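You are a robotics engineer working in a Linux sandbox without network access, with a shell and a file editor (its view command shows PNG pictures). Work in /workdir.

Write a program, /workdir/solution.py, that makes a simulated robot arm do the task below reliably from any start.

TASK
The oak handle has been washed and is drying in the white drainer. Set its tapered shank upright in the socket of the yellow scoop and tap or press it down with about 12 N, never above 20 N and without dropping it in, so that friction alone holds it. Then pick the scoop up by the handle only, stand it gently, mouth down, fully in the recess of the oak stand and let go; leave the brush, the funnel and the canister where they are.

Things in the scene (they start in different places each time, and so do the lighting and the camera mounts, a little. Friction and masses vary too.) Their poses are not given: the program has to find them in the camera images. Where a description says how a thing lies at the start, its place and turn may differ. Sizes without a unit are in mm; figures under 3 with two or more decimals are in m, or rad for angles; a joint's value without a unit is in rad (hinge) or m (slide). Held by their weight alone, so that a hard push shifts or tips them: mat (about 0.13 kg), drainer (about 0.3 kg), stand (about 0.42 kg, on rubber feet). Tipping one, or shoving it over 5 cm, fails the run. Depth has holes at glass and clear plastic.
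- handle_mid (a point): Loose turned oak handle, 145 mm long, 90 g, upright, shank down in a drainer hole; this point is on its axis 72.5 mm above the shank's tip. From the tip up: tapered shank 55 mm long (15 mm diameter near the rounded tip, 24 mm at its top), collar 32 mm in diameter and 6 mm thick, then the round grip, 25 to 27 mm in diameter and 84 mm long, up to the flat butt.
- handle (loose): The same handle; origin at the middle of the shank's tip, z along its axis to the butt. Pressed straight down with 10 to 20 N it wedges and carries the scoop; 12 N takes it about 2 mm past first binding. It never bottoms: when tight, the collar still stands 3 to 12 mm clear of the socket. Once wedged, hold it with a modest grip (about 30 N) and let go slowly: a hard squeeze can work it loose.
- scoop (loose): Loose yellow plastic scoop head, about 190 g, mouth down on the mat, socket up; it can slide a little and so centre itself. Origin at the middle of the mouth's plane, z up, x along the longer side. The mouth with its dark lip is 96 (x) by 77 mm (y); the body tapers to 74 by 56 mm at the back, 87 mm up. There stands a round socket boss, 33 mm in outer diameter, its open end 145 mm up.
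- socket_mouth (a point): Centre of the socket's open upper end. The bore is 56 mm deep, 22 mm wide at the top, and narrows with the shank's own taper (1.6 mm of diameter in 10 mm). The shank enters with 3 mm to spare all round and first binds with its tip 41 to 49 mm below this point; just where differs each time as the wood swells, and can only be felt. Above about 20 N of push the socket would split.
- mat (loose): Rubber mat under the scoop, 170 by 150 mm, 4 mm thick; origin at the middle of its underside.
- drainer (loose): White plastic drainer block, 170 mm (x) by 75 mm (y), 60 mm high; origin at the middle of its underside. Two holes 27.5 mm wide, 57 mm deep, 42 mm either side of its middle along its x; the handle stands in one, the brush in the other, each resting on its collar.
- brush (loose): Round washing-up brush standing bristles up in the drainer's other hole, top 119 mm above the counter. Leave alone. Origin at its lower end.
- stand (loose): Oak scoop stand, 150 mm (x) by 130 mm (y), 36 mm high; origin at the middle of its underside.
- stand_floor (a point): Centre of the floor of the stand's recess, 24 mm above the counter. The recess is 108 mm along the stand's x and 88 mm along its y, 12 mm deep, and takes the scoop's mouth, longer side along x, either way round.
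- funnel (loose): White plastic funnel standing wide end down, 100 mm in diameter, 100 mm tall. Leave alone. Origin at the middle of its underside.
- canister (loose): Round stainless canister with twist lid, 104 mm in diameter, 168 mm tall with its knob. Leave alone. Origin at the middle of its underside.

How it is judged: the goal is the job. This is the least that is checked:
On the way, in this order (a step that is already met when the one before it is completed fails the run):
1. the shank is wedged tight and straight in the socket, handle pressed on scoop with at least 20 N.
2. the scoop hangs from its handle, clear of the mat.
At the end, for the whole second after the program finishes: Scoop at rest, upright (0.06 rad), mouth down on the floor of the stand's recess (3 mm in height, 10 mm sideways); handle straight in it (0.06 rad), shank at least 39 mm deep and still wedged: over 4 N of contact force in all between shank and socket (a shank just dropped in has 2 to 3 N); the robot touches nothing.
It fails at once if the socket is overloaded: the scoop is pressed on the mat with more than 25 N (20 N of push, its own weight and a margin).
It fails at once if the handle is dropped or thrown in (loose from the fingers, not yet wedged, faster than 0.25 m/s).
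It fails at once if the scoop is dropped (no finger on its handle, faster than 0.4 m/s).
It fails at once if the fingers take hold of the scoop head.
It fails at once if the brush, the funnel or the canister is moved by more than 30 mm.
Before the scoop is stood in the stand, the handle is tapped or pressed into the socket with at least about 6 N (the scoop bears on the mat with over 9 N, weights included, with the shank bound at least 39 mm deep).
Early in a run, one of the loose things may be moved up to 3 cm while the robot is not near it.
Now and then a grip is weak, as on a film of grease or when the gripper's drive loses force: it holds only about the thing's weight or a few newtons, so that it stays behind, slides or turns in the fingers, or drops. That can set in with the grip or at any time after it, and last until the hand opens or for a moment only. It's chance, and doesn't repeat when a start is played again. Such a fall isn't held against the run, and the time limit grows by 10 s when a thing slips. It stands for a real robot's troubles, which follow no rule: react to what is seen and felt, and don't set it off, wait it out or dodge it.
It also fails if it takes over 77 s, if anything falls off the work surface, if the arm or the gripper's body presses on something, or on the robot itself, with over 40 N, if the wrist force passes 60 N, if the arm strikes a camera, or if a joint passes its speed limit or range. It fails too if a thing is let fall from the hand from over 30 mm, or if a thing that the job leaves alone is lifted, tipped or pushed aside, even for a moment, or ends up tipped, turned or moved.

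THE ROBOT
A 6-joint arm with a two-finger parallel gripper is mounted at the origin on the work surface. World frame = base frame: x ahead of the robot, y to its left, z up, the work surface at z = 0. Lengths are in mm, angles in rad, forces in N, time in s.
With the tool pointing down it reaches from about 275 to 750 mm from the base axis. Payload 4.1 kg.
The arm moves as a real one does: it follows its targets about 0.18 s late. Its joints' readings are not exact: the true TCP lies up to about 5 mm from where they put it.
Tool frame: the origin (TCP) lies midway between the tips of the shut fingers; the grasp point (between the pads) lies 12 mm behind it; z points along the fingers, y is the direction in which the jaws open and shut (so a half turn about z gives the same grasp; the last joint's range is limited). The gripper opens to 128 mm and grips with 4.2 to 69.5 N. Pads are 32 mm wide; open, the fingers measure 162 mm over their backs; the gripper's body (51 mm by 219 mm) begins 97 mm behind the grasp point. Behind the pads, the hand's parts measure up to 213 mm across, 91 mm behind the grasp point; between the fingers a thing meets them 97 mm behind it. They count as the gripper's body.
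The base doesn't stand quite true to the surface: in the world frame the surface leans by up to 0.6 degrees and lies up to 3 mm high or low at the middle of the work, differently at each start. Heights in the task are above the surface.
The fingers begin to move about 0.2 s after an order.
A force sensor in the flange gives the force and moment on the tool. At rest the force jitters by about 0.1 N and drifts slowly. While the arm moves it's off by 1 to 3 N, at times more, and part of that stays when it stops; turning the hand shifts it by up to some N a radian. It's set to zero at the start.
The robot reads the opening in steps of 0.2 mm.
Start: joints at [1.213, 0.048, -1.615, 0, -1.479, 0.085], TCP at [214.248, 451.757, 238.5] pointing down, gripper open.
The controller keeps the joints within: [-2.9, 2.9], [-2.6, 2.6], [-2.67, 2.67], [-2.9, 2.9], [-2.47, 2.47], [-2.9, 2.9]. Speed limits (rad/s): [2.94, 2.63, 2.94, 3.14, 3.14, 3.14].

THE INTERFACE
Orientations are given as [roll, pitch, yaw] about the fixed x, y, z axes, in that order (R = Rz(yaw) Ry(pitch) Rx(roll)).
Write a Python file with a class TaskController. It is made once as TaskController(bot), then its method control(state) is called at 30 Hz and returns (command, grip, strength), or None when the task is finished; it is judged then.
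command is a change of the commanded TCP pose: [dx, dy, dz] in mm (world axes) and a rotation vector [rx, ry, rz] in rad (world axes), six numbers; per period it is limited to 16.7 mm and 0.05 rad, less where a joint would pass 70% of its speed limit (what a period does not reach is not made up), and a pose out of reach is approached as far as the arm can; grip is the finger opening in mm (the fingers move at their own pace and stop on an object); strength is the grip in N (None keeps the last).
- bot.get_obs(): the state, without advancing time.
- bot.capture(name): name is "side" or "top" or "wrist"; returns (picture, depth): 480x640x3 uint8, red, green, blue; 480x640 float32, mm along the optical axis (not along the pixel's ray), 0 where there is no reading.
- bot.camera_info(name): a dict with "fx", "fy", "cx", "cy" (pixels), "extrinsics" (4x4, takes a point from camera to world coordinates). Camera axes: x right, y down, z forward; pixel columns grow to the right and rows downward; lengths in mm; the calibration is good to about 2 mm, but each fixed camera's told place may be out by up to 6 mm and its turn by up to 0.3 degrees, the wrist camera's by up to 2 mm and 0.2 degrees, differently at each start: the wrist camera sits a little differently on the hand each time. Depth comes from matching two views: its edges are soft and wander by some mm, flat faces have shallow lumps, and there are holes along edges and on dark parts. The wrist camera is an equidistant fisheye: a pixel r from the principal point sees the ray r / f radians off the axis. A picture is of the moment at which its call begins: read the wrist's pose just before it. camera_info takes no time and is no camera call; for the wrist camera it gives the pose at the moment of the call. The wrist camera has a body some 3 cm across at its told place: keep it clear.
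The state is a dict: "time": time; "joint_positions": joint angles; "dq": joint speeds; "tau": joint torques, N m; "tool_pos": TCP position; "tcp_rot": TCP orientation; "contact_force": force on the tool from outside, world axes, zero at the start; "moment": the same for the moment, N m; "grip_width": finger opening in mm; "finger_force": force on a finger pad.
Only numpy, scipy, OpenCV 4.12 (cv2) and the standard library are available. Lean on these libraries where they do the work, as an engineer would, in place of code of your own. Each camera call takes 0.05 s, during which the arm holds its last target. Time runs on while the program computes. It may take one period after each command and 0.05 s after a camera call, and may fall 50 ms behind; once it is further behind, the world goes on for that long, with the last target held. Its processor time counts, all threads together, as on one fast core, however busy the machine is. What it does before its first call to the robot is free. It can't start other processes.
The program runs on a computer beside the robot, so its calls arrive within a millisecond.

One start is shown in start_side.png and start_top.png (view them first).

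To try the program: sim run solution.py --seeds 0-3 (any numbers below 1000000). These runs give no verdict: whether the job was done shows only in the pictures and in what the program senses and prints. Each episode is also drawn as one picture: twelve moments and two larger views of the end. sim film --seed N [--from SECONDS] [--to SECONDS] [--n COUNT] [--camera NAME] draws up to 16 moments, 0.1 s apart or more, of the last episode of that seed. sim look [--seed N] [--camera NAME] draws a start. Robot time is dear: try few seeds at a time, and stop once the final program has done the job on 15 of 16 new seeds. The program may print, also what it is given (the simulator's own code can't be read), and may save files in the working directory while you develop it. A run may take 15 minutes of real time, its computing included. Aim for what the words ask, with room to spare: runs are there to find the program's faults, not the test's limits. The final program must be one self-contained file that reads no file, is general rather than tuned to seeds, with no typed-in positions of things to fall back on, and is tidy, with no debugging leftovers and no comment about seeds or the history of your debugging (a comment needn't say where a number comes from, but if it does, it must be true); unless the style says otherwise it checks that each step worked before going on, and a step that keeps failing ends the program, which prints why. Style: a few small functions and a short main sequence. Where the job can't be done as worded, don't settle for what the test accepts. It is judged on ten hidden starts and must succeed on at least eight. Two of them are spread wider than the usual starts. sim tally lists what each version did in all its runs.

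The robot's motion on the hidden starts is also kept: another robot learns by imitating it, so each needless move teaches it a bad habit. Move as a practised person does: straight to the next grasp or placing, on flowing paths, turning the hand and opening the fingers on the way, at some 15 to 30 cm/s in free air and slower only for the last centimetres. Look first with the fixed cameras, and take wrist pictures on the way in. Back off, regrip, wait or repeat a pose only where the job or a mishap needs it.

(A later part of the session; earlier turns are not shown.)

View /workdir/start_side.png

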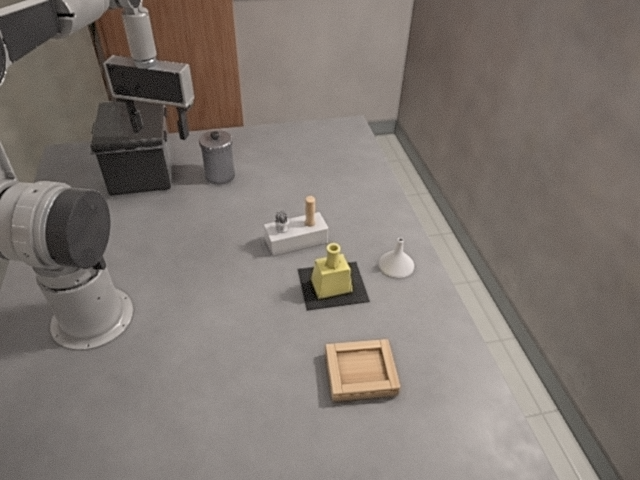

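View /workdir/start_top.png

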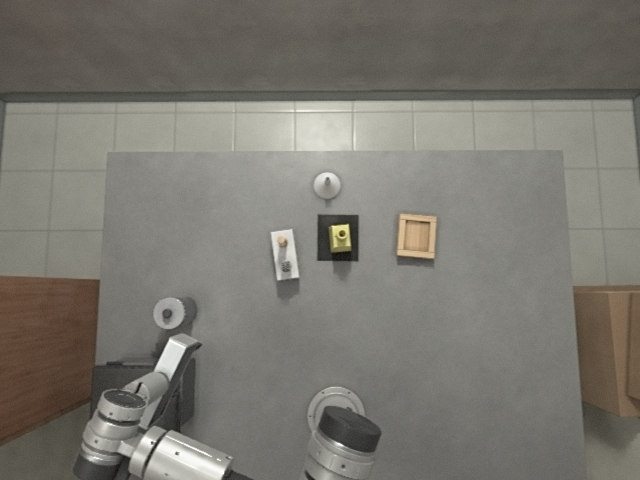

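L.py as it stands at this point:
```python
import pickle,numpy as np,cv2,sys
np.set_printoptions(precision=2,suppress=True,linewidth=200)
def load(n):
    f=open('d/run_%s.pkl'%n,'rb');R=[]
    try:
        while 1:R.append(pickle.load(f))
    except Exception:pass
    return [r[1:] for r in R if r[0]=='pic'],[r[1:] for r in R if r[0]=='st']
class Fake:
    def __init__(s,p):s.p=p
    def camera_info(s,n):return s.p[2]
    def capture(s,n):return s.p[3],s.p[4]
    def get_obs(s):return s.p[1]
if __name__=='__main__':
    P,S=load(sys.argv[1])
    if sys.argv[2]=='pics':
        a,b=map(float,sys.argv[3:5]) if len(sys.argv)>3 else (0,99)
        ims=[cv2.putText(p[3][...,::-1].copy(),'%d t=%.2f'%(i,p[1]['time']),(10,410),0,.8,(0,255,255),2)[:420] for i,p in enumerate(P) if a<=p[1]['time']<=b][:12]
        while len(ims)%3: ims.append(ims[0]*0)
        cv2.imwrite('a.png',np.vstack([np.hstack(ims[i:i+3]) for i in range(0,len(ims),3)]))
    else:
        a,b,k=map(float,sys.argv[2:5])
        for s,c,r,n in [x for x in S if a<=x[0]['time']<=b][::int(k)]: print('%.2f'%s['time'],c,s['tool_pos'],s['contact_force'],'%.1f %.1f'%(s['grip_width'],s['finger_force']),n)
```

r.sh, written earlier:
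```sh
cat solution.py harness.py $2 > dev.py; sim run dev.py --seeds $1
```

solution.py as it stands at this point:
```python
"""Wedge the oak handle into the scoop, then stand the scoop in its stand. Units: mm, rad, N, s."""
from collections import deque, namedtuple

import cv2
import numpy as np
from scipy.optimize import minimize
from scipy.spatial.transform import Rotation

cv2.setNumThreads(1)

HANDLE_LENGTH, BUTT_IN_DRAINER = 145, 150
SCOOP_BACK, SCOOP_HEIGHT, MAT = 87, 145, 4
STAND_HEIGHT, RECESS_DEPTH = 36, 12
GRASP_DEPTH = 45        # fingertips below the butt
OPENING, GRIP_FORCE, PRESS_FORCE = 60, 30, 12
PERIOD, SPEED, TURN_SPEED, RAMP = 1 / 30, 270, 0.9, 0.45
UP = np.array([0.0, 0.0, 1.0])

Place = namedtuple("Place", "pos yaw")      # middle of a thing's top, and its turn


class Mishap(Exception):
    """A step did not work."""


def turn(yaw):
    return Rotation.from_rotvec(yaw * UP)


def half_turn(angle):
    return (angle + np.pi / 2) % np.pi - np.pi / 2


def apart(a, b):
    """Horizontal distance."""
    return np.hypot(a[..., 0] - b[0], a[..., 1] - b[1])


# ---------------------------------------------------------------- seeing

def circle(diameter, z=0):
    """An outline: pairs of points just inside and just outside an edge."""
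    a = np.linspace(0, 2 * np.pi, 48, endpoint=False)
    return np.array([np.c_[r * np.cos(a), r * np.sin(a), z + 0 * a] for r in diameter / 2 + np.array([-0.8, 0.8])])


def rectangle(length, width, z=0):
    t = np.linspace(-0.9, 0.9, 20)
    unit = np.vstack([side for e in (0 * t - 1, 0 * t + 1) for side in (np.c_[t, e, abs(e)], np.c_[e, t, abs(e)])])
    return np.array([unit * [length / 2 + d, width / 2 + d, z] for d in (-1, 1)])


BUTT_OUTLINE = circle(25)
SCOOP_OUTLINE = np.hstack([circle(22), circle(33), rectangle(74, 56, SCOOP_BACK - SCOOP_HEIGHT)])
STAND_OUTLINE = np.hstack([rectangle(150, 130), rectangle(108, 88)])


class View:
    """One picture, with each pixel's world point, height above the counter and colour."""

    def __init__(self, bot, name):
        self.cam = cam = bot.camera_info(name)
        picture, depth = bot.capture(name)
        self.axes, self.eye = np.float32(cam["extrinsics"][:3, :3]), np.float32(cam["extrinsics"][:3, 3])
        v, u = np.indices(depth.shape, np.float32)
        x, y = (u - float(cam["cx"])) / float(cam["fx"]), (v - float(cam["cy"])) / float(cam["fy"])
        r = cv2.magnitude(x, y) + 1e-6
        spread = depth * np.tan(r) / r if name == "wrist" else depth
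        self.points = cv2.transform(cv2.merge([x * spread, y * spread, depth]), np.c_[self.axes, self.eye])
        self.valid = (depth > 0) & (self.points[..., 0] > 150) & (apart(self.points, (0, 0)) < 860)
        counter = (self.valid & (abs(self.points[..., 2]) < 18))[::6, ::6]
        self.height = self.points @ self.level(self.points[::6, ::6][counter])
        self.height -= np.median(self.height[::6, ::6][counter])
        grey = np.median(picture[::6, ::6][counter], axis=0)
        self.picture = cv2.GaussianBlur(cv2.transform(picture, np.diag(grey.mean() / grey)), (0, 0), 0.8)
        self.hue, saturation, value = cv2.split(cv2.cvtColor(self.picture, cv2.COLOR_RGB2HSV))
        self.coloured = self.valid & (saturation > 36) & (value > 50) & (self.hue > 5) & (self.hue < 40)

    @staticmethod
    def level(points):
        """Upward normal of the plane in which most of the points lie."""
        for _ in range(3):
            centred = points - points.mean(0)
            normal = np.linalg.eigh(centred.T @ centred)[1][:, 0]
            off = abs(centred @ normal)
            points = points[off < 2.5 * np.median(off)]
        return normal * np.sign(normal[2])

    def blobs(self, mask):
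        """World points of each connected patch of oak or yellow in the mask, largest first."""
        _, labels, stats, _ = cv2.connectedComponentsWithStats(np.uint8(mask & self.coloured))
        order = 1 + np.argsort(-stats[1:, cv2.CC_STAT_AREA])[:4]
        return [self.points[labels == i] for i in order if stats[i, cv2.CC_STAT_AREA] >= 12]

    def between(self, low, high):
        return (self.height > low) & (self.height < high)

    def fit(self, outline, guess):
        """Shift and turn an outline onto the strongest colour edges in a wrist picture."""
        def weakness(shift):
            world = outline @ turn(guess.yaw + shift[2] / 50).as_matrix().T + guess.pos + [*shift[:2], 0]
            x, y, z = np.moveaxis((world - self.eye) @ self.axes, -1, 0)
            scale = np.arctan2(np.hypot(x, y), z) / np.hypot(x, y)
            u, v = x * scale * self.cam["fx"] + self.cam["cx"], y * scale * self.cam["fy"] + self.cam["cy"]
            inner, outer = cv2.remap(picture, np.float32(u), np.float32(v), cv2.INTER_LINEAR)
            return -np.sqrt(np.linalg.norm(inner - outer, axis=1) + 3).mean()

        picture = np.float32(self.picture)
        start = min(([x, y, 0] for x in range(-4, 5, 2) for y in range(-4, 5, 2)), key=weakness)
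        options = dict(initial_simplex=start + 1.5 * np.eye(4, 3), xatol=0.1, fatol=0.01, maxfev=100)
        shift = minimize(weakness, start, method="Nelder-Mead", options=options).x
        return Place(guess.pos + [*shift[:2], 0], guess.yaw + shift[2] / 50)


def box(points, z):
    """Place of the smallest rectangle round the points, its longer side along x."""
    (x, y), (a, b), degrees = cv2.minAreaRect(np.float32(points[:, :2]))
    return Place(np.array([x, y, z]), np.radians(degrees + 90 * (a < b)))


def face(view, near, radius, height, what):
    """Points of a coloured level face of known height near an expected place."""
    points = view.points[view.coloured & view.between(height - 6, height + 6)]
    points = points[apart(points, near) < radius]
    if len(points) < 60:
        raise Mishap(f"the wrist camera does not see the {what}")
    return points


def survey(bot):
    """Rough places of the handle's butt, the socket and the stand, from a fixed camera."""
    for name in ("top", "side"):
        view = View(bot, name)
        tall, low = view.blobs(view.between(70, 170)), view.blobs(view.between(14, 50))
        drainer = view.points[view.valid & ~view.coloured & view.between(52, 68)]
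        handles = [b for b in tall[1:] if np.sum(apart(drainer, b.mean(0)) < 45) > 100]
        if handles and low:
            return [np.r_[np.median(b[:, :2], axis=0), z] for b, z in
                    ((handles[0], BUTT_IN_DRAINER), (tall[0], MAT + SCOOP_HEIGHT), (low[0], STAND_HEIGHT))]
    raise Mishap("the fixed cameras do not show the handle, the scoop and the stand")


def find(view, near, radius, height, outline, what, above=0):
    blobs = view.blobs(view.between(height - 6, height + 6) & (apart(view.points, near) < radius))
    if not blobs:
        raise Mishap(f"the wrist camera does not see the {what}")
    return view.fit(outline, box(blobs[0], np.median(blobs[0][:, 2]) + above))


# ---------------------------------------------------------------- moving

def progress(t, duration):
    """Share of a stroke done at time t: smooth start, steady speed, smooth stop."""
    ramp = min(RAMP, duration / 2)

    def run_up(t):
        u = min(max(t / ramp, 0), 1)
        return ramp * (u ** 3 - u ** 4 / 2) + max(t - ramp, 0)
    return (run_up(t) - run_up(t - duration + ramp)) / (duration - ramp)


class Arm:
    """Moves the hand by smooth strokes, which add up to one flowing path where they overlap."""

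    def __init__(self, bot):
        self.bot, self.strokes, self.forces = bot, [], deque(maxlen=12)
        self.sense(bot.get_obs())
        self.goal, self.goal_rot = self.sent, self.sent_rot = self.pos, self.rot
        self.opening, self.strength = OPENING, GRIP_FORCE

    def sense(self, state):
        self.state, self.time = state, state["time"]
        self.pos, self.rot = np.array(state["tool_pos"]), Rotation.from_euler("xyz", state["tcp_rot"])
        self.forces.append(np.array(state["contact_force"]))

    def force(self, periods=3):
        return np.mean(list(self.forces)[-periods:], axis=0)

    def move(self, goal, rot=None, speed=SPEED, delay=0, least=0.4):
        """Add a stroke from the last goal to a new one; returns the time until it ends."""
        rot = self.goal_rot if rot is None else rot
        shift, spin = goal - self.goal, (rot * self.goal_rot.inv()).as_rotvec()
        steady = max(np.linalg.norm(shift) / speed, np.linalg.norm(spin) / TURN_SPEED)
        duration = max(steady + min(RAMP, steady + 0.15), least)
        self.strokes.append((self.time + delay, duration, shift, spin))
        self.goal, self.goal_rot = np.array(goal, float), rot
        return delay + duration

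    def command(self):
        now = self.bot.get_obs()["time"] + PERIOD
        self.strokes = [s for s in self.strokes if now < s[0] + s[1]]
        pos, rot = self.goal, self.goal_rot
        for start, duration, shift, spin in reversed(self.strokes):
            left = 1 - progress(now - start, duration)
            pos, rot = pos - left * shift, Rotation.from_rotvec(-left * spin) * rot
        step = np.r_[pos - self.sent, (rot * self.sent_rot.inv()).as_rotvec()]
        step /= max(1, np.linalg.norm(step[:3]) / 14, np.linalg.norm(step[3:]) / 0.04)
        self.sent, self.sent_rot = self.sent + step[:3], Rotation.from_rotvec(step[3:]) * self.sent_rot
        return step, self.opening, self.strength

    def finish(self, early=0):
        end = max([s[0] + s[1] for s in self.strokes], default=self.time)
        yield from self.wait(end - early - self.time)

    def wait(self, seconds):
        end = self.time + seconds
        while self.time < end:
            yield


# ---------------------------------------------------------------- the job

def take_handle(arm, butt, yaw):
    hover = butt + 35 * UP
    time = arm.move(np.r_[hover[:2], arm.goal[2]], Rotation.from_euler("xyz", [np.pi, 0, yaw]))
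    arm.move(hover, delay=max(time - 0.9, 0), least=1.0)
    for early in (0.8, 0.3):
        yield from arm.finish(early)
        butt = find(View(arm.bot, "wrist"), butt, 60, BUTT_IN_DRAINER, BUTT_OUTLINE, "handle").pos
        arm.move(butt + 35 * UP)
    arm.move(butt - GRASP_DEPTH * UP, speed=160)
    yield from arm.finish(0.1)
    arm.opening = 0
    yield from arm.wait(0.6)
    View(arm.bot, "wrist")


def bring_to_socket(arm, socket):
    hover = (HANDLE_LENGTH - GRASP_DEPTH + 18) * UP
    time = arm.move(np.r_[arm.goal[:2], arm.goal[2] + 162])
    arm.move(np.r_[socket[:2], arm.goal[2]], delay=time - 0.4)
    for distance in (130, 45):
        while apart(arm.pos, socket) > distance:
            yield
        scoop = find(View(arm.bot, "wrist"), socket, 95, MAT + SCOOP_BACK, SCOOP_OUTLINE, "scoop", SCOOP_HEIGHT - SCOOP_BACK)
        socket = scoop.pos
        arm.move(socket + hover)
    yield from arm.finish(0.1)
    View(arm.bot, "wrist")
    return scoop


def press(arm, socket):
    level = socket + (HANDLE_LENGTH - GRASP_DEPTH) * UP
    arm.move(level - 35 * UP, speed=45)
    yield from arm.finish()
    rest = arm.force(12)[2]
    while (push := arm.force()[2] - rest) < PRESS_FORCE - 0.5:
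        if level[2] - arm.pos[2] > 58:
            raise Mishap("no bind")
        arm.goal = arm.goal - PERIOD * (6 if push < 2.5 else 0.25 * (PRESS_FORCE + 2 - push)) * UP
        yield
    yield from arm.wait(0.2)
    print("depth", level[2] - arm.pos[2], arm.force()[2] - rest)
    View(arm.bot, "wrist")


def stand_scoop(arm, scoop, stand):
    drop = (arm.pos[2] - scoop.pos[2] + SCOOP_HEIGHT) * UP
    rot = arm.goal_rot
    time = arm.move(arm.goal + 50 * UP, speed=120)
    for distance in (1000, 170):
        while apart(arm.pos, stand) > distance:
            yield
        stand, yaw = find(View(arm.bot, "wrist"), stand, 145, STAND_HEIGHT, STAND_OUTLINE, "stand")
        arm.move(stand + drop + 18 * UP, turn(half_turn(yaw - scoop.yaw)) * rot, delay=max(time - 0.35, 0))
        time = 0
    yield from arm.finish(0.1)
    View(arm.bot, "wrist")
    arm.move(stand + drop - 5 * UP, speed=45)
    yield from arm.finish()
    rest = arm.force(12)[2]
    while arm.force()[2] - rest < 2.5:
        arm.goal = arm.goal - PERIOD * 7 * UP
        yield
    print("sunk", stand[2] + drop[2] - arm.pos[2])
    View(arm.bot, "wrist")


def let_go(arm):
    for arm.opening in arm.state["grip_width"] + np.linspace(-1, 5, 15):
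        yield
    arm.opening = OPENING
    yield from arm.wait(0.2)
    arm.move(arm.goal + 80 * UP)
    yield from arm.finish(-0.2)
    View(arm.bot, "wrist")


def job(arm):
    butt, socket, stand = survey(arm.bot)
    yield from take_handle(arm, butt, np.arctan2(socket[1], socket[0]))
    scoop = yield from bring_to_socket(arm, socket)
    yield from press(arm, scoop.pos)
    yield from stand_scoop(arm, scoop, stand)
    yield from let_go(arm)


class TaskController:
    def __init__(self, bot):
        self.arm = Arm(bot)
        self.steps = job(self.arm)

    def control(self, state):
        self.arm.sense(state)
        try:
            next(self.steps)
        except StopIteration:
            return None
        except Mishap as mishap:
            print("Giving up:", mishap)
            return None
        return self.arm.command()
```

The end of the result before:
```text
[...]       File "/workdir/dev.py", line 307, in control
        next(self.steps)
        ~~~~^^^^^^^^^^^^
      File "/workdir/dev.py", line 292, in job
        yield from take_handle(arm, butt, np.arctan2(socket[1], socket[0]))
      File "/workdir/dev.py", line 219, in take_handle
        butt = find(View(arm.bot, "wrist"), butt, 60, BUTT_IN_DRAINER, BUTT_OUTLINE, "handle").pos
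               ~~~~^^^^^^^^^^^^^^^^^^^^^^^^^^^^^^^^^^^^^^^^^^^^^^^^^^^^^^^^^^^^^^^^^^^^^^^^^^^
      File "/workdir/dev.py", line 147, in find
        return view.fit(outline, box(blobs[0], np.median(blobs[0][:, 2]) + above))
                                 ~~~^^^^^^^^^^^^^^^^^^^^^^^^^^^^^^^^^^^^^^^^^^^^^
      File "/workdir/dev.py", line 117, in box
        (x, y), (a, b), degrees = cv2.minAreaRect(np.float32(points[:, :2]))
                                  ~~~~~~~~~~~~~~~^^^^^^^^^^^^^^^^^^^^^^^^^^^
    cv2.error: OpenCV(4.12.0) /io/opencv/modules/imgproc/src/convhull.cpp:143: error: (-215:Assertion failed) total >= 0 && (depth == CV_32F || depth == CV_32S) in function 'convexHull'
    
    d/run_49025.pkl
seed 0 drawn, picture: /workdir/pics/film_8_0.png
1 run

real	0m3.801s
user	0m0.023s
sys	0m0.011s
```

```bash
cd /workdir; sed -i 's/np.float32(points\[:, :2\]))/points[:, :2].copy())/' solution.py; time sh r.sh 0; python3 L.py 49025 pics; python3 L.py 49025 3 30 3
```

View /workdir/a.png

```text
seed 0: ran (19.18 s)
  peaks (forces smoothed over 0.04 s; joint_speed as a share of its limit): {'wrist_N': 11.95, 'joint_speed': 0.25}
  printed:
    d/run_49025.pkl
      fit t=2.47 48 [ 486.46 -219.84  154.05] 1.369 d [ 2.62 -0.09] 0.001
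      fit t=2.98 48 [ 485.94 -221.76  154.02] 0.858 d [ 0.4  -0.57] 0.025
      fit t=5.78 176 [512.65 -21.76 155.23] -0.182 d [-0.19  1.27] -0.012
      fit t=6.10 176 [513.12 -21.08 155.53] -0.173 d [0.07 0.36] -0.013
    depth 47.605944485448816 12.357050367145124
      fit t=11.98 160 [519.23 323.15  43.6 ] 0.184 d [ 2.18 -1.02] -0.012
      fit t=13.50 160 [520.51 324.1   44.44] 0.184 d [ 1.72 -0.6 ] 0.003
    sunk 10.91058002326497
seed 0 drawn, picture: /workdir/pics/film_9_0.png
1 run
3.02 [ 486.27 -219.82  189.64] [ 477.54 -202.15  203.52] [  7.55 -10.85   0.94] 60.0 0.0 take_handle/finish/wait
3.12 [ 486.16 -220.96  183.03] [ 481.73 -212.82  195.92] [ 8.73 -8.2  -0.87] 60.0 0.0 take_handle/finish/wait
3.22 [ 485.97 -221.65  172.75] [ 484.7  -217.83  190.17] [ 7.92 -8.55  0.63] 60.0 0.0 take_handle/finish/wait
3.32 [ 485.94 -221.76  158.31] [ 486.49 -219.67  184.35] [ 8.45 -8.76  0.55] 60.0 0.0 take_handle/finish/wait
3.42 [ 485.94 -221.76  142.34] [ 487.26 -220.44  174.69] [ 7.03 -7.8   1.31] 60.0 0.0 take_handle/finish/wait
3.52 [ 485.94 -221.76  127.43] [ 486.84 -220.66  159.94] [ 8.47 -6.95 -0.42] 60.0 0.0 take_handle/finish/wait
3.62 [ 485.94 -221.76  116.45] [ 485.76 -220.54  142.88] [ 7.47 -8.19 -1.54] 60.0 0.0 take_handle/finish/wait
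3.72 [ 485.94 -221.76  110.61] [ 484.77 -220.33  127.6 ] [ 7.54 -7.79 -0.92] 60.0 0.0 take_handle/finish/wait
3.82 [ 485.94 -221.76  109.04] [ 484.6  -220.42  116.87] [ 9.15 -7.64 -0.6 ] 60.0 0.0 take_handle/wait
3.92 [ 485.94 -221.76  109.02] [ 485.13 -220.77  111.51] [ 8.01 -7.34 -1.28] 60.0 0.0 take_handle/wait
4.02 [ 485.94 -221.76  109.02] [ 486.09 -221.2   110.4 ] [ 7.14 -6.85  0.11] 57.6 0.0 take_handle/wait
4.12 [ 485.94 -221.76  109.02] [ 486.66 -221.48  110.41] [ 7.89 -7.54  0.05] 40.4 0.0 take_handle/wait
4.22 [ 485.94 -221.76  109.02] [ 486.79 -221.52  110.34] [ 8.01 -7.11  1.15] 25.4 30.0 take_handle/wait
4.32 [ 485.94 -221.76  109.02] [ 486.75 -221.54  110.29] [ 7.97 -6.55  4.28] 25.4 29.9 take_handle/wait
4.47 [ 485.94 -221.76  110.86] [ 486.74 -221.54  110.26] [ 7.87 -6.58  6.28] 25.4 29.9 bring_to_socket
4.57 [ 485.94 -221.76  119.32] [ 486.74 -221.5   110.28] [ 8.42 -7.03  3.33] 25.4 29.9 bring_to_socket
4.67 [ 485.94 -221.76  136.47] [ 485.   -220.86  111.66] [ 7.68 -8.24 -2.85] 25.4 30.0 bring_to_socket
4.77 [ 485.94 -221.76  160.83] [ 483.76 -220.36  119.72] [ 7.62 -8.91 -3.11] 25.4 30.0 bring_to_socket
4.87 [ 485.94 -221.76  187.78] [ 484.26 -220.5   137.49] [ 8.2  -8.36 -2.04] 25.4 30.0 bring_to_socket
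4.97 [ 485.94 -221.76  214.78] [ 485.45 -220.97  162.06] [ 8.5  -7.77 -0.82] 25.4 30.0 bring_to_socket
5.07 [ 485.99 -221.39  239.94] [ 486.46 -221.31  189.4 ] [ 8.34 -8.75 -3.07] 25.4 30.0 bring_to_socket
5.17 [ 486.62 -216.77  258.48] [ 487.02 -221.49  216.63] [  6.82 -10.19  -2.26] 25.4 30.0 bring_to_socket
5.27 [ 488.36 -204.12  268.33] [ 487.73 -221.15  241.17] [ 8.89 -9.94 -0.22] 25.4 30.0 bring_to_socket
5.37 [ 491.23 -183.15  270.97] [ 489.28 -216.35  259.45] [ 7.71 -8.94  0.75] 25.4 30.0 bring_to_socket
5.47 [ 494.8  -157.09  271.02] [ 491.03 -203.2   268.65] [ 7.05 -9.11  0.08] 25.4 30.0 bring_to_socket
5.57 [ 498.46 -130.34  271.02] [ 492.92 -181.85  271.01] [ 7.1  -9.63  0.3 ] 25.4 30.0 bring_to_socket
5.67 [ 502.12 -103.59  271.02] [ 495.35 -156.25  271.33] [ 9.42 -7.89  0.32] 25.4 30.0 bring_to_socket
5.82 [507.05 -66.93 271.3 ] [ 500.38 -116.36  271.86] [ 8.45 -7.22 -0.41] 25.4 30.0 bring_to_socket
5.92 [509.66 -45.66 272.31] [503.36 -94.16 272.17] [ 8.63 -9.86 -0.14] 25.4 30.0 bring_to_socket
6.02 [511.26 -32.2  273.1 ] [506.83 -68.44 272.37] [ 8.   -6.55 -0.19] 25.4 30.0 bring_to_socket
6.17 [512.7  -22.06 273.31] [509.84 -39.08 273.3 ] [ 7.32 -6.96 -0.17] 25.4 30.0 bring_to_socket/finish/wait
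6.27 [512.99 -21.26 273.45] [511.44 -28.8  274.09] [ 7.02 -7.81 -1.12] 25.4 30.0 bring_to_socket/finish/wait
6.37 [513.12 -21.08 273.41] [512.64 -23.27 274.13] [ 7.93 -7.38 -0.91] 25.4 30.0 press/finish/wait
6.52 [513.12 -21.08 272.44] [513.06 -21.63 273.64] [ 7.75 -7.98 -0.89] 25.4 30.0 press/finish/wait
6.62 [513.12 -21.08 270.07] [513.07 -21.59 273.58] [ 7.89 -7.44 -0.74] 25.4 30.0 press/finish/wait
6.72 [513.12 -21.08 266.34] [513.43 -21.43 273.08] [ 7.94 -7.97 -0.34] 25.4 30.0 press/finish/wait
6.82 [513.12 -21.08 261.9 ] [513.65 -21.09 270.63] [ 7.95 -7.68 -1.01] 25.4 30.0 press/finish/wait
6.92 [513.12 -21.08 257.4 ] [513.33 -20.89 266.7 ] [ 7.1  -7.41  0.02] 25.4 30.0 press/finish/wait
7.02 [513.12 -21.08 252.9 ] [513.06 -20.74 262.18] [ 7.66 -7.7  -0.85] 25.4 30.0 press/finish/wait
7.12 [513.12 -21.08 248.4 ] [513.07 -20.67 257.65] [ 7.66 -7.01 -0.28] 25.4 30.0 press/finish/wait
7.22 [513.12 -21.08 243.9 ] [513.15 -20.65 253.17] [ 7.8  -6.89 -0.99] 25.4 30.0 press/finish/wait
7.32 [513.12 -21.08 239.4 ] [513.24 -20.66 248.74] [ 8.34 -7.7  -0.85] 25.4 30.0 press/finish/wait
7.42 [513.12 -21.08 234.9 ] [513.28 -20.65 244.28] [ 7.31 -7.55 -0.86] 25.4 30.0 press/finish/wait
7.52 [513.12 -21.08 230.4 ] [513.3  -20.61 239.8 ] [ 8.47 -7.4  -0.75] 25.4 30.0 press/finish/wait
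7.62 [513.12 -21.08 226.13] [513.28 -20.64 235.29] [ 8.19 -7.28 -0.96] 25.4 30.0 press/finish/wait
7.72 [513.12 -21.08 222.89] [513.33 -20.61 230.85] [ 8.59 -7.01 -1.06] 25.4 30.0 press/finish/wait
7.82 [513.12 -21.08 221.09] [513.29 -20.66 226.72] [ 8.81 -7.04 -0.87] 25.4 30.0 press/finish/wait
7.92 [513.12 -21.08 220.55] [513.2  -20.66 223.56] [ 8.75 -6.52 -0.24] 25.4 30.0 press/finish/wait
8.02 [513.12 -21.08 220.33] [513.22 -20.7  221.86] [ 8.68 -8.27 -0.35] 25.4 30.0 press
8.12 [513.12 -21.08 219.73] [513.39 -20.68 221.39] [ 8.58 -7.67 -0.28] 25.4 30.0 press
8.22 [513.12 -21.08 219.13] [513.57 -20.67 221.15] [ 8.37 -7.94 -0.06] 25.4 30.0 press
8.32 [513.12 -21.08 218.53] [513.57 -20.69 220.62] [ 8.51 -7.85  0.  ] 25.4 29.9 press
8.42 [513.12 -21.08 217.93] [513.45 -20.68 219.8 ] [ 8.48 -8.09 -0.02] 25.4 29.9 press
8.52 [513.12 -21.08 217.33] [513.38 -20.68 219.06] [ 8.47 -8.07 -0.39] 25.4 29.9 press
8.62 [513.12 -21.08 216.73] [513.38 -20.7  218.45] [ 8.53 -8.84 -0.24] 25.4 29.9 press
8.72 [513.12 -21.08 216.13] [513.36 -20.68 217.85] [ 8.79 -8.36  0.1 ] 25.4 29.9 press
8.82 [513.12 -21.08 215.53] [513.37 -20.69 217.27] [ 8.41 -7.91 -0.78] 25.4 29.9 press
8.92 [513.12 -21.08 214.93] [513.33 -20.67 216.64] [ 8.49 -8.22 -0.13] 25.4 29.9 press
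9.02 [513.12 -21.08 214.33] [513.31 -20.69 216.04] [ 8.53 -8.31 -0.01] 25.4 29.9 press
9.12 [513.12 -21.08 213.73] [513.32 -20.67 215.44] [ 8.32 -8.79 -0.41] 25.4 29.9 press
9.22 [513.12 -21.08 213.13] [513.33 -20.7  214.85] [ 8.36 -8.91 -0.12] 25.4 29.9 press
9.32 [513.12 -21.08 212.53] [513.34 -20.68 214.24] [ 8.61 -8.45 -0.24] 25.4 29.9 press
9.42 [513.12 -21.08 211.93] [513.36 -20.7  213.69] [ 8.75 -8.44 -0.2 ] 25.4 29.9 press
9.52 [513.12 -21.08 211.33] [513.33 -20.69 213.05] [ 8.65 -8.66 -0.42] 25.4 29.9 press
9.62 [513.12 -21.08 210.73] [513.34 -20.67 212.45] [ 9.05 -8.73  0.19] 25.4 29.9 press
9.72 [513.12 -21.08 210.13] [513.38 -20.67 211.9 ] [ 8.58 -9.1   0.34] 25.4 29.9 press
9.82 [513.12 -21.08 209.53] [513.42 -20.69 211.34] [ 9.21 -9.04  0.92] 25.4 29.9 press
9.92 [513.12 -21.08 209.03] [513.51 -20.68 210.82] [ 9.18 -9.1   2.27] 25.4 29.9 press
10.02 [513.12 -21.08 208.77] [513.59 -20.69 210.3 ] [ 8.86 -9.47  3.49] 25.4 29.9 press
10.12 [513.12 -21.08 208.53] [513.62 -20.69 209.9 ] [10.17 -9.5   4.82] 25.4 29.9 press
10.22 [513.12 -21.08 208.32] [513.68 -20.69 209.69] [ 9.76 -9.48  5.38] 25.4 29.9 press
10.32 [513.12 -21.08 208.13] [513.7  -20.71 209.44] [ 9.95 -9.89  6.68] 25.4 29.9 press
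10.42 [513.12 -21.08 207.96] [513.69 -20.69 209.25] [ 9.73 -9.48  6.01] 25.4 29.9 press
10.52 [513.12 -21.08 207.78] [513.74 -20.69 209.12] [ 9.95 -9.16  6.03] 25.4 29.9 press
10.62 [513.12 -21.08 207.63] [513.84 -20.71 209.03] [ 9.97 -9.47  8.59] 25.4 29.9 press
10.72 [513.12 -21.08 207.51] [513.87 -20.67 208.95] [ 9.89 -9.48  6.82] 25.4 29.9 press
10.82 [513.12 -21.08 207.37] [513.83 -20.69 208.75] [ 9.91 -9.45  8.63] 25.4 29.9 press
10.92 [513.12 -21.08 207.23] [513.83 -20.71 208.59] [10.24 -9.32  8.48] 25.4 29.9 press
11.02 [513.12 -21.08 207.11] [513.89 -20.7  208.57] [10.01 -9.41  8.71] 25.4 29.9 press
11.12 [513.12 -21.08 206.99] [513.88 -20.69 208.46] [ 9.34 -9.51  5.44] 25.4 29.9 press
11.22 [513.12 -21.08 206.85] [513.83 -20.68 208.22] [ 9.34 -8.91  4.68] 25.4 29.9 press
11.32 [513.12 -21.08 206.7 ] [513.89 -20.7  208.1 ] [ 9.48 -9.61  8.35] 25.4 29.9 press
11.42 [513.12 -21.08 206.58] [513.93 -20.7  208.09] [ 9.44 -9.88  9.17] 25.4 29.9 press
11.52 [513.12 -21.08 206.48] [513.97 -20.72 208.06] [ 9.37 -9.09 10.6 ] 25.4 29.9 press
11.62 [513.12 -21.08 206.39] [513.96 -20.74 207.95] [ 9.19 -9.1  10.97] 25.4 29.9 press
11.72 [513.12 -21.08 206.37] [514.05 -20.72 207.97] [ 9.13 -9.12 11.11] 25.4 29.9 press/wait
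11.82 [513.12 -21.08 206.37] [514.09 -20.71 207.96] [ 9.5  -9.39 11.24] 25.4 29.9 press/wait
12.02 [513.12 -21.08 208.67] [514.07 -20.72 207.94] [ 9.45 -9.09 11.64] 25.4 29.9 stand_scoop
12.12 [513.12 -21.08 214.44] [514.05 -20.7  207.98] [ 9.94 -9.21  9.33] 25.4 29.9 stand_scoop
12.22 [513.12 -21.08 223.85] [512.46 -20.73 208.78] [ 7.82 -7.15 -3.22] 25.4 30.0 stand_scoop
12.32 [513.12 -21.08 235.2 ] [511.04 -20.76 213.27] [ 7.91 -7.02 -4.48] 25.4 30.0 stand_scoop
12.42 [513.12 -20.92 245.53] [512.09 -20.73 223.35] [ 6.58 -6.38 -4.04] 25.4 30.0 stand_scoop
12.52 [513.19 -17.32 252.62] [513.7  -20.67 236.07] [ 8.03 -6.39 -3.31] 25.4 30.0 stand_scoop
12.62 [513.39  -6.02 255.94] [514.62 -19.84 246.98] [ 7.74 -7.85 -1.66] 25.4 30.0 stand_scoop
12.72 [513.74  13.87 256.64] [514.64 -15.26 253.54] [ 7.56 -9.22 -2.81] 25.4 30.0 stand_scoop
12.82 [514.2   39.68 256.83] [514.27  -3.44 256.12] [ 7.37 -9.62 -3.  ] 25.4 30.0 stand_scoop
12.92 [514.68  66.67 257.04] [513.98  16.28 256.98] [ 7.7  -9.19 -3.49] 25.4 30.0 stand_scoop
13.02 [515.16  93.67 257.24] [514.1   41.12 257.46] [ 8.78 -9.54 -3.64] 25.4 30.0 stand_scoop
13.12 [515.63 120.66 257.45] [514.51  67.95 257.83] [ 6.59 -5.99 -2.2 ] 25.4 30.0 stand_scoop
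13.22 [516.11 147.66 257.65] [514.93  95.   258.11] [ 7.23 -7.02 -2.02] 25.4 30.0 stand_scoop
13.32 [516.59 174.65 257.86] [515.31 122.   258.25] [ 7.83 -7.21 -2.79] 25.4 30.0 stand_scoop
13.42 [517.07 201.65 258.07] [515.69 148.95 258.46] [ 8.11 -4.85 -2.44] 25.4 30.0 stand_scoop
13.57 [518.13 242.39 258.6 ] [516.45 188.11 258.62] [ 6.46 -3.93 -3.21] 25.4 30.0 stand_scoop/finish/wait
13.67 [519.21 269.81 259.2 ] [516.32 211.15 258.71] [ 7.34 -6.77 -3.05] 25.4 30.0 stand_scoop/finish/wait
13.77 [519.97 294.83 259.6 ] [517.17 240.95 259.87] [ 5.97 -5.34 -0.67] 25.4 30.0 stand_scoop/finish/wait
13.87 [520.31 312.7  259.74] [518.69 270.48 260.46] [ 5.44 -4.12 -2.32] 25.4 30.0 stand_scoop/finish/wait
13.97 [520.47 321.85 259.81] [519.44 295.2  259.88] [ 5.27 -3.5  -0.9 ] 25.4 30.0 stand_scoop/finish/wait
14.12 [520.51 324.1  259.52] [519.74 318.44 258.81] [ 6.81 -3.17 -2.42] 25.4 30.0 stand_scoop/finish/wait
14.22 [520.51 324.1  258.11] [519.9  323.08 258.87] [ 6.49 -3.98 -2.9 ] 25.4 30.0 stand_scoop/finish/wait
14.32 [520.51 324.1  255.25] [519.93 323.48 259.46] [ 6.04 -4.16 -2.52] 25.4 30.0 stand_scoop/finish/wait
14.42 [520.51 324.1  251.19] [520.19 323.66 259.23] [ 6.51 -4.27 -2.2 ] 25.4 30.0 stand_scoop/finish/wait
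14.52 [520.51 324.1  246.7 ] [520.73 324.05 256.89] [ 6.38 -3.96 -2.02] 25.4 30.0 stand_scoop/finish/wait
14.62 [520.51 324.1  242.43] [520.76 323.97 252.69] [ 6.46 -4.71 -2.52] 25.4 30.0 stand_scoop/finish/wait
14.72 [520.51 324.1  239.19] [520.65 323.83 247.56] [ 6.35 -4.66 -2.6 ] 25.4 30.0 stand_scoop/finish/wait
14.82 [520.51 324.1  237.39] [520.46 323.91 242.84] [ 6.2  -4.1  -2.52] 25.4 30.0 stand_scoop/finish/wait
14.92 [520.51 324.1  236.85] [520.36 324.08 239.57] [ 6.76 -4.92 -3.37] 25.4 30.0 stand_scoop/finish/wait
15.02 [520.51 324.1  236.6 ] [520.43 324.31 237.99] [ 5.97 -4.44 -3.11] 25.4 30.0 stand_scoop
15.12 [520.51 324.1  235.9 ] [520.68 324.51 237.62] [ 6.33 -4.3  -2.63] 25.4 30.0 stand_scoop
15.22 [520.51 324.1  235.2 ] [520.95 324.71 237.4 ] [ 6.41 -4.34 -2.51] 25.4 30.0 stand_scoop
15.32 [520.51 324.1  234.5 ] [520.9  324.69 236.74] [ 6.41 -4.65 -2.4 ] 25.4 30.0 stand_scoop
15.42 [520.51 324.1  233.8 ] [520.76 324.61 235.89] [ 5.61 -4.68 -2.42] 25.4 30.0 stand_scoop
15.52 [520.51 324.1  233.1 ] [520.67 324.56 235.05] [ 5.72 -4.82 -2.55] 25.4 30.0 stand_scoop
15.62 [520.51 324.1  232.4 ] [520.72 324.53 234.31] [ 7.04 -4.67 -2.28] 25.4 30.0 stand_scoop
15.72 [520.51 324.1  231.7 ] [520.7  324.57 233.62] [ 7.12 -4.08 -2.48] 25.4 30.0 stand_scoop
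15.82 [520.51 324.1  231.  ] [520.7  324.55 232.9 ] [ 6.63 -4.25 -2.56] 25.4 30.0 stand_scoop
15.92 [520.51 324.1  230.3 ] [520.7  324.55 232.21] [ 6.5  -4.03 -2.92] 25.4 30.0 stand_scoop
16.02 [520.51 324.1  229.6 ] [520.71 324.54 231.51] [ 6.32 -3.87 -2.66] 25.4 30.0 stand_scoop
16.12 [520.51 324.1  229.13] [520.68 324.6  230.92] [ 5.15 -3.02  2.92] 25.4 30.0 let_go
16.27 [520.51 324.1  229.13] [520.85 324.93 230.68] [ 3.78 -3.16  9.17] 25.4 30.0 let_go
16.37 [520.51 324.1  229.13] [520.89 324.98 230.65] [ 3.59 -2.92  9.84] 25.4 30.0 let_go
16.47 [520.51 324.1  229.13] [520.89 325.04 230.64] [ 3.12 -2.87  9.82] 25.4 30.0 let_go
16.57 [520.51 324.1  229.13] [520.97 325.01 230.37] [ 5.99 -3.32 -0.07] 26.2 0.3 let_go
16.67 [520.51 324.1  229.13] [520.76 324.89 229.86] [ 6.27 -3.14  0.68] 27.5 0.3 let_go/wait
16.77 [520.51 324.1  229.13] [520.66 324.81 229.63] [ 6.25 -3.59 -0.12] 28.7 0.2 let_go/wait
16.87 [520.51 324.1  229.18] [520.64 324.74 229.55] [ 6.43 -3.73 -0.25] 30.0 0.0 let_go/finish/wait
16.97 [520.51 324.1  232.17] [520.69 324.69 229.53] [ 6.2  -4.17 -0.22] 43.6 0.0 let_go/finish/wait
17.07 [520.51 324.1  242.75] [520.56 324.61 229.65] [ 6.66 -4.27 -0.56] 57.5 0.0 let_go/finish/wait
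17.17 [520.51 324.1  261.03] [519.47 323.8  232.8 ] [ 6.22 -4.05 -0.82] 59.7 0.0 let_go/finish/wait
17.27 [520.51 324.1  282.15] [519.16 323.59 243.38] [ 6.44 -4.69 -1.36] 60.0 0.0 let_go/finish/wait
17.37 [520.51 324.1  298.84] [520.13 324.27 261.99] [ 6.56 -4.6  -1.6 ] 60.0 0.0 let_go/finish/wait
17.47 [520.51 324.1  307.39] [521.43 325.25 283.29] [ 7.13 -4.65 -0.74] 60.0 0.0 let_go/finish/wait
17.57 [520.51 324.1  309.13] [522.65 326.12 300.62] [ 6.18 -1.84 -1.21] 60.0 0.0 let_go/finish/wait
17.67 [520.51 324.1  309.13] [522.78 326.19 308.94] [ 5.8  -4.05  0.89] 60.0 0.0 let_go/finish/wait
17.77 [520.51 324.1  309.13] [521.39 325.13 309.19] [ 5.75 -3.86 -0.61] 60.0 0.0 let_go/finish/wait

real	0m17.669s
user	0m0.028s
sys	0m0.000s
```

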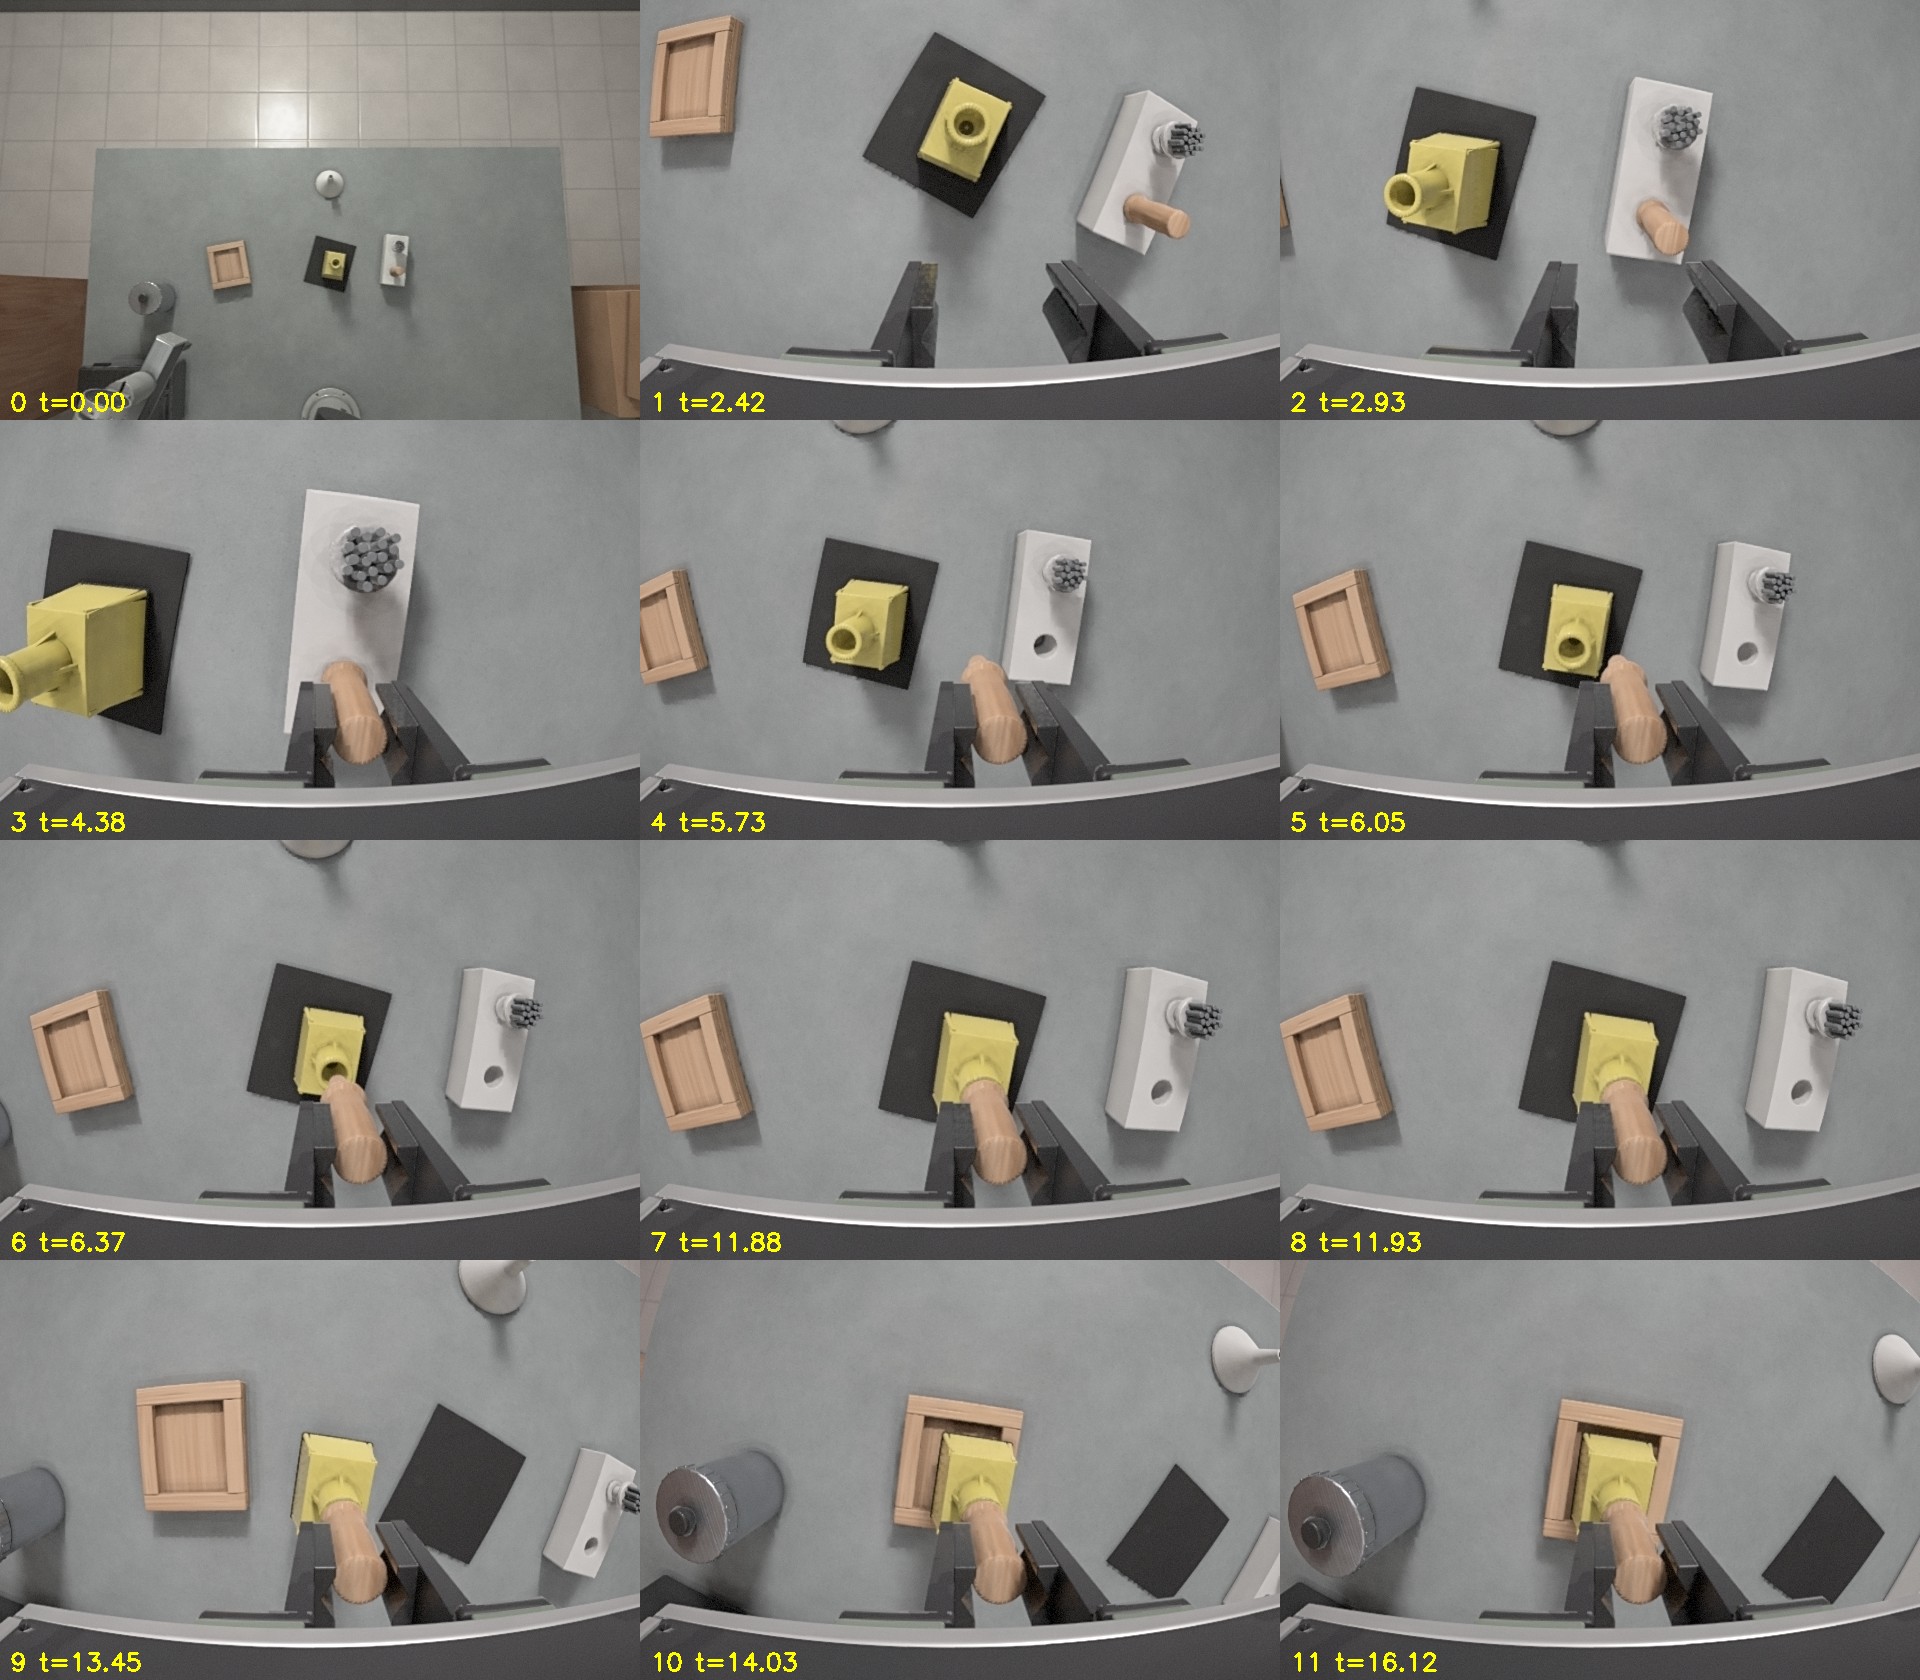

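```bash
cd /workdir; sed -i 's/    while arm.force()\[2\] - rest < 2.5:/    while arm.force()[2] - rest < 2.5 and stand[2] + drop[2] - arm.pos[2] < 17:/' solution.py; time sh r.sh 1-8
```

```text
seed 1: stopped at 7.82 s: the force at the wrist passed 60 N (7.82 s)
  peaks (forces smoothed over 0.04 s; joint_speed as a share of its limit): {'wrist_N': 60.14, 'joint_speed': 0.23}
  printed:
    d/run_68536.pkl
      fit t=1.67 48 [643.72 178.33 149.95] -1.230 d [0.02 0.36] 0.020
      fit t=2.15 48 [642.89 179.05 150.03] 0.185 d [-0.58 -0.02] 0.030
      fit t=5.38 176 [ 512.52 -135.14  151.02] -0.394 d [ 0.54 -1.17] 0.008
      fit t=5.77 176 [ 522.75 -139.61  150.29] -0.392 d [ 1.99 -2.87] 0.089
seed 2: ran (19.85 s)
  peaks (forces smoothed over 0.04 s; joint_speed as a share of its limit): {'wrist_N': 11.45, 'joint_speed': 0.26}
  printed:
    d/run_74387.pkl
      fit t=2.87 48 [ 509.82 -328.82  145.62] -1.403 d [ 1.74 -0.45] -0.005
      fit t=3.38 48 [ 508.59 -327.87  145.63] 0.678 d [-0.55 -0.97] 0.040
      fit t=6.68 176 [579.85   0.27 146.38] 0.073 d [0.69 2.6 ] 0.000
      fit t=7.00 176 [579.89  -0.27 146.73] 0.073 d [0.11 1.39] -0.004
    depth 49.525460506367125 12.762176092208247
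      fit t=12.95 160 [630.92 303.95  34.32] -0.359 d [ 1.2  -1.91] 0.002
      fit t=14.33 160 [631.61 303.95  35.27] -0.363 d [ 2.45 -0.91] 0.006
    sunk 10.48846859696775
seed 3: ran (18.32 s)
  peaks (forces smoothed over 0.04 s; joint_speed as a share of its limit): {'wrist_N': 12.34, 'joint_speed': 0.2}
  printed:
    d/run_63613.pkl
      fit t=1.07 48 [469.57 234.   147.98] -1.034 d [ 0.95 -0.19] 0.011
      fit t=1.58 48 [468.24 233.34 148.13] 0.563 d [-0.04 -0.58] 0.029
      fit t=4.65 176 [617.83  -0.53 148.68] 0.205 d [-0.49  0.32] 0.031
      fit t=5.00 176 [618.13  -0.64 148.64] 0.199 d [ 0.62 -0.68] 0.009
    depth 48.398969509545 12.66696634690928
      fit t=10.72 160 [ 550.02 -398.28   34.69] -0.274 d [1.91 2.12] 0.018
      fit t=12.47 160 [ 548.66 -398.05   34.2 ] -0.280 d [1.5  0.78] -0.009
    sunk 11.703860569898126
seed 4: ran (19.62 s)
  peaks (forces smoothed over 0.04 s; joint_speed as a share of its limit): {'wrist_N': 12.27, 'joint_speed': 0.34}
  printed:
    d/run_57240.pkl
      fit t=3.17 48 [ 596.54 -379.35  152.42] -1.372 d [0.84 0.18] 0.011
      fit t=3.65 48 [ 597.02 -380.34  152.69] 0.121 d [ 1.09 -0.83] 0.038
      fit t=7.02 176 [591.34 -28.2  151.06] -0.322 d [0.72 1.4 ] 0.011
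      fit t=7.30 176 [591.46 -28.22 151.23] -0.310 d [0.39 0.28] 0.021
    depth 47.0242047778554 8.936164338537969
      fit t=12.75 160 [515.63 190.09  37.86] -0.265 d [1.37 2.02] -0.002
      fit t=13.83 160 [515.74 189.8   38.01] -0.265 d [ 0.59 -0.79] -0.003
    sunk 11.211232097085741
seed 5: ran (17.02 s)
  peaks (forces smoothed over 0.04 s; joint_speed as a share of its limit): {'wrist_N': 11.56, 'joint_speed': 0.23}
  printed:
    d/run_66943.pkl
      fit t=1.20 48 [514.15 249.1  148.84] -1.008 d [ 1.43 -0.06] 0.028
      fit t=1.68 48 [511.79 249.63 148.62] 0.053 d [-0.92 -0.03] 0.069
      fit t=4.82 176 [491.4  -63.32 145.03] 0.374 d [ 1.16 -1.3 ] 0.028
      fit t=5.17 176 [490.79 -62.58 144.53] 0.373 d [-0.11 -1.3 ] 0.028
    depth 44.98033503500062 12.368574885159195
      fit t=10.18 160 [ 570.05 -275.3    30.27] -0.367 d [0.28 0.97] -0.011
      fit t=11.27 160 [ 569.38 -275.39   29.8 ] -0.369 d [ 0.73 -0.65] -0.017
    sunk 11.298696907125105
seed 6: ran (16.35 s)
  peaks (forces smoothed over 0.04 s; joint_speed as a share of its limit): {'wrist_N': 12.52, 'joint_speed': 0.28}
  printed:
    d/run_51007.pkl
      fit t=3.00 48 [ 530.68 -361.32  152.11] -1.299 d [1.72 1.57] 0.054
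      fit t=3.52 48 [ 529.24 -362.39  152.52] 0.611 d [-0.52 -0.73] -0.011
      fit t=6.48 176 [ 655.44 -151.84  150.44] -0.144 d [0.69 1.38] -0.011
      fit t=6.80 176 [ 655.47 -152.26  150.8 ] -0.141 d [0.46 1.04] -0.000
    depth 56.88262683570568 12.698113036797569
    Giving up: the wrist camera does not see the stand
seed 7: ran (19.15 s)
  peaks (forces smoothed over 0.04 s; joint_speed as a share of its limit): {'wrist_N': 11.47, 'joint_speed': 0.29}
  printed:
    d/run_46420.pkl
      fit t=1.17 48 [430.34 215.13 150.9 ] -1.506 d [0.41 0.42] 0.022
      fit t=1.65 48 [427.5  215.49 150.98] 1.216 d [-0.46 -0.19] 0.040
      fit t=4.88 176 [615.86 -65.15 148.48] -0.005 d [ 0.96 -0.46] -0.012
      fit t=5.27 176 [614.92 -64.78 148.29] 0.000 d [ 0.62 -0.42] 0.012
    depth 47.46152954011393 10.67292489244556
      fit t=10.32 160 [ 456.35 -311.13   34.2 ] -1.318 d [-10.76   7.73] 0.158
      fit t=11.80 160 [ 430.8  -326.97   33.  ] 0.256 d [1.95 1.07] 0.012
    sunk 12.342445916248124
seed 8: ran (20.72 s)
  peaks (forces smoothed over 0.04 s; joint_speed as a share of its limit): {'wrist_N': 12.25, 'joint_speed': 0.28}
  printed:
    d/run_77416.pkl
      fit t=2.43 48 [ 453.26 -220.32  150.25] 1.380 d [ 1.41 -1.63] 0.016
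      fit t=2.95 48 [ 452.16 -220.35  150.04] 0.583 d [ 0.02 -0.98] 0.002
      fit t=6.15 176 [418.73  95.58 148.12] 0.296 d [-0.    2.32] -0.014
      fit t=6.47 176 [418.68  94.96 148.56] 0.307 d [1.   0.86] -0.002
    depth 46.28179772520528 12.09893263475149
      fit t=12.05 160 [614.03 187.34  34.22] -1.363 d [-2.71 -2.1 ] 0.017
      fit t=13.27 160 [689.98 190.04  34.3 ] -0.102 d [5.65 0.28] 0.011
    sunk 10.155880994265374
seed 1 drawn, picture: /workdir/pics/film_17_1.png
seed 2 drawn, picture: /workdir/pics/film_17_2.png
seed 3 drawn, picture: /workdir/pics/film_17_3.png
seed 4 drawn, picture: /workdir/pics/film_17_4.png
seed 5 drawn, picture: /workdir/pics/film_17_5.png
seed 6 drawn, picture: /workdir/pics/film_17_6.png
seed 7 drawn, picture: /workdir/pics/film_17_7.png
seed 8 drawn, picture: /workdir/pics/film_17_8.png
8 run

real	0m49.272s
user	0m0.036s
sys	0m0.000s
```

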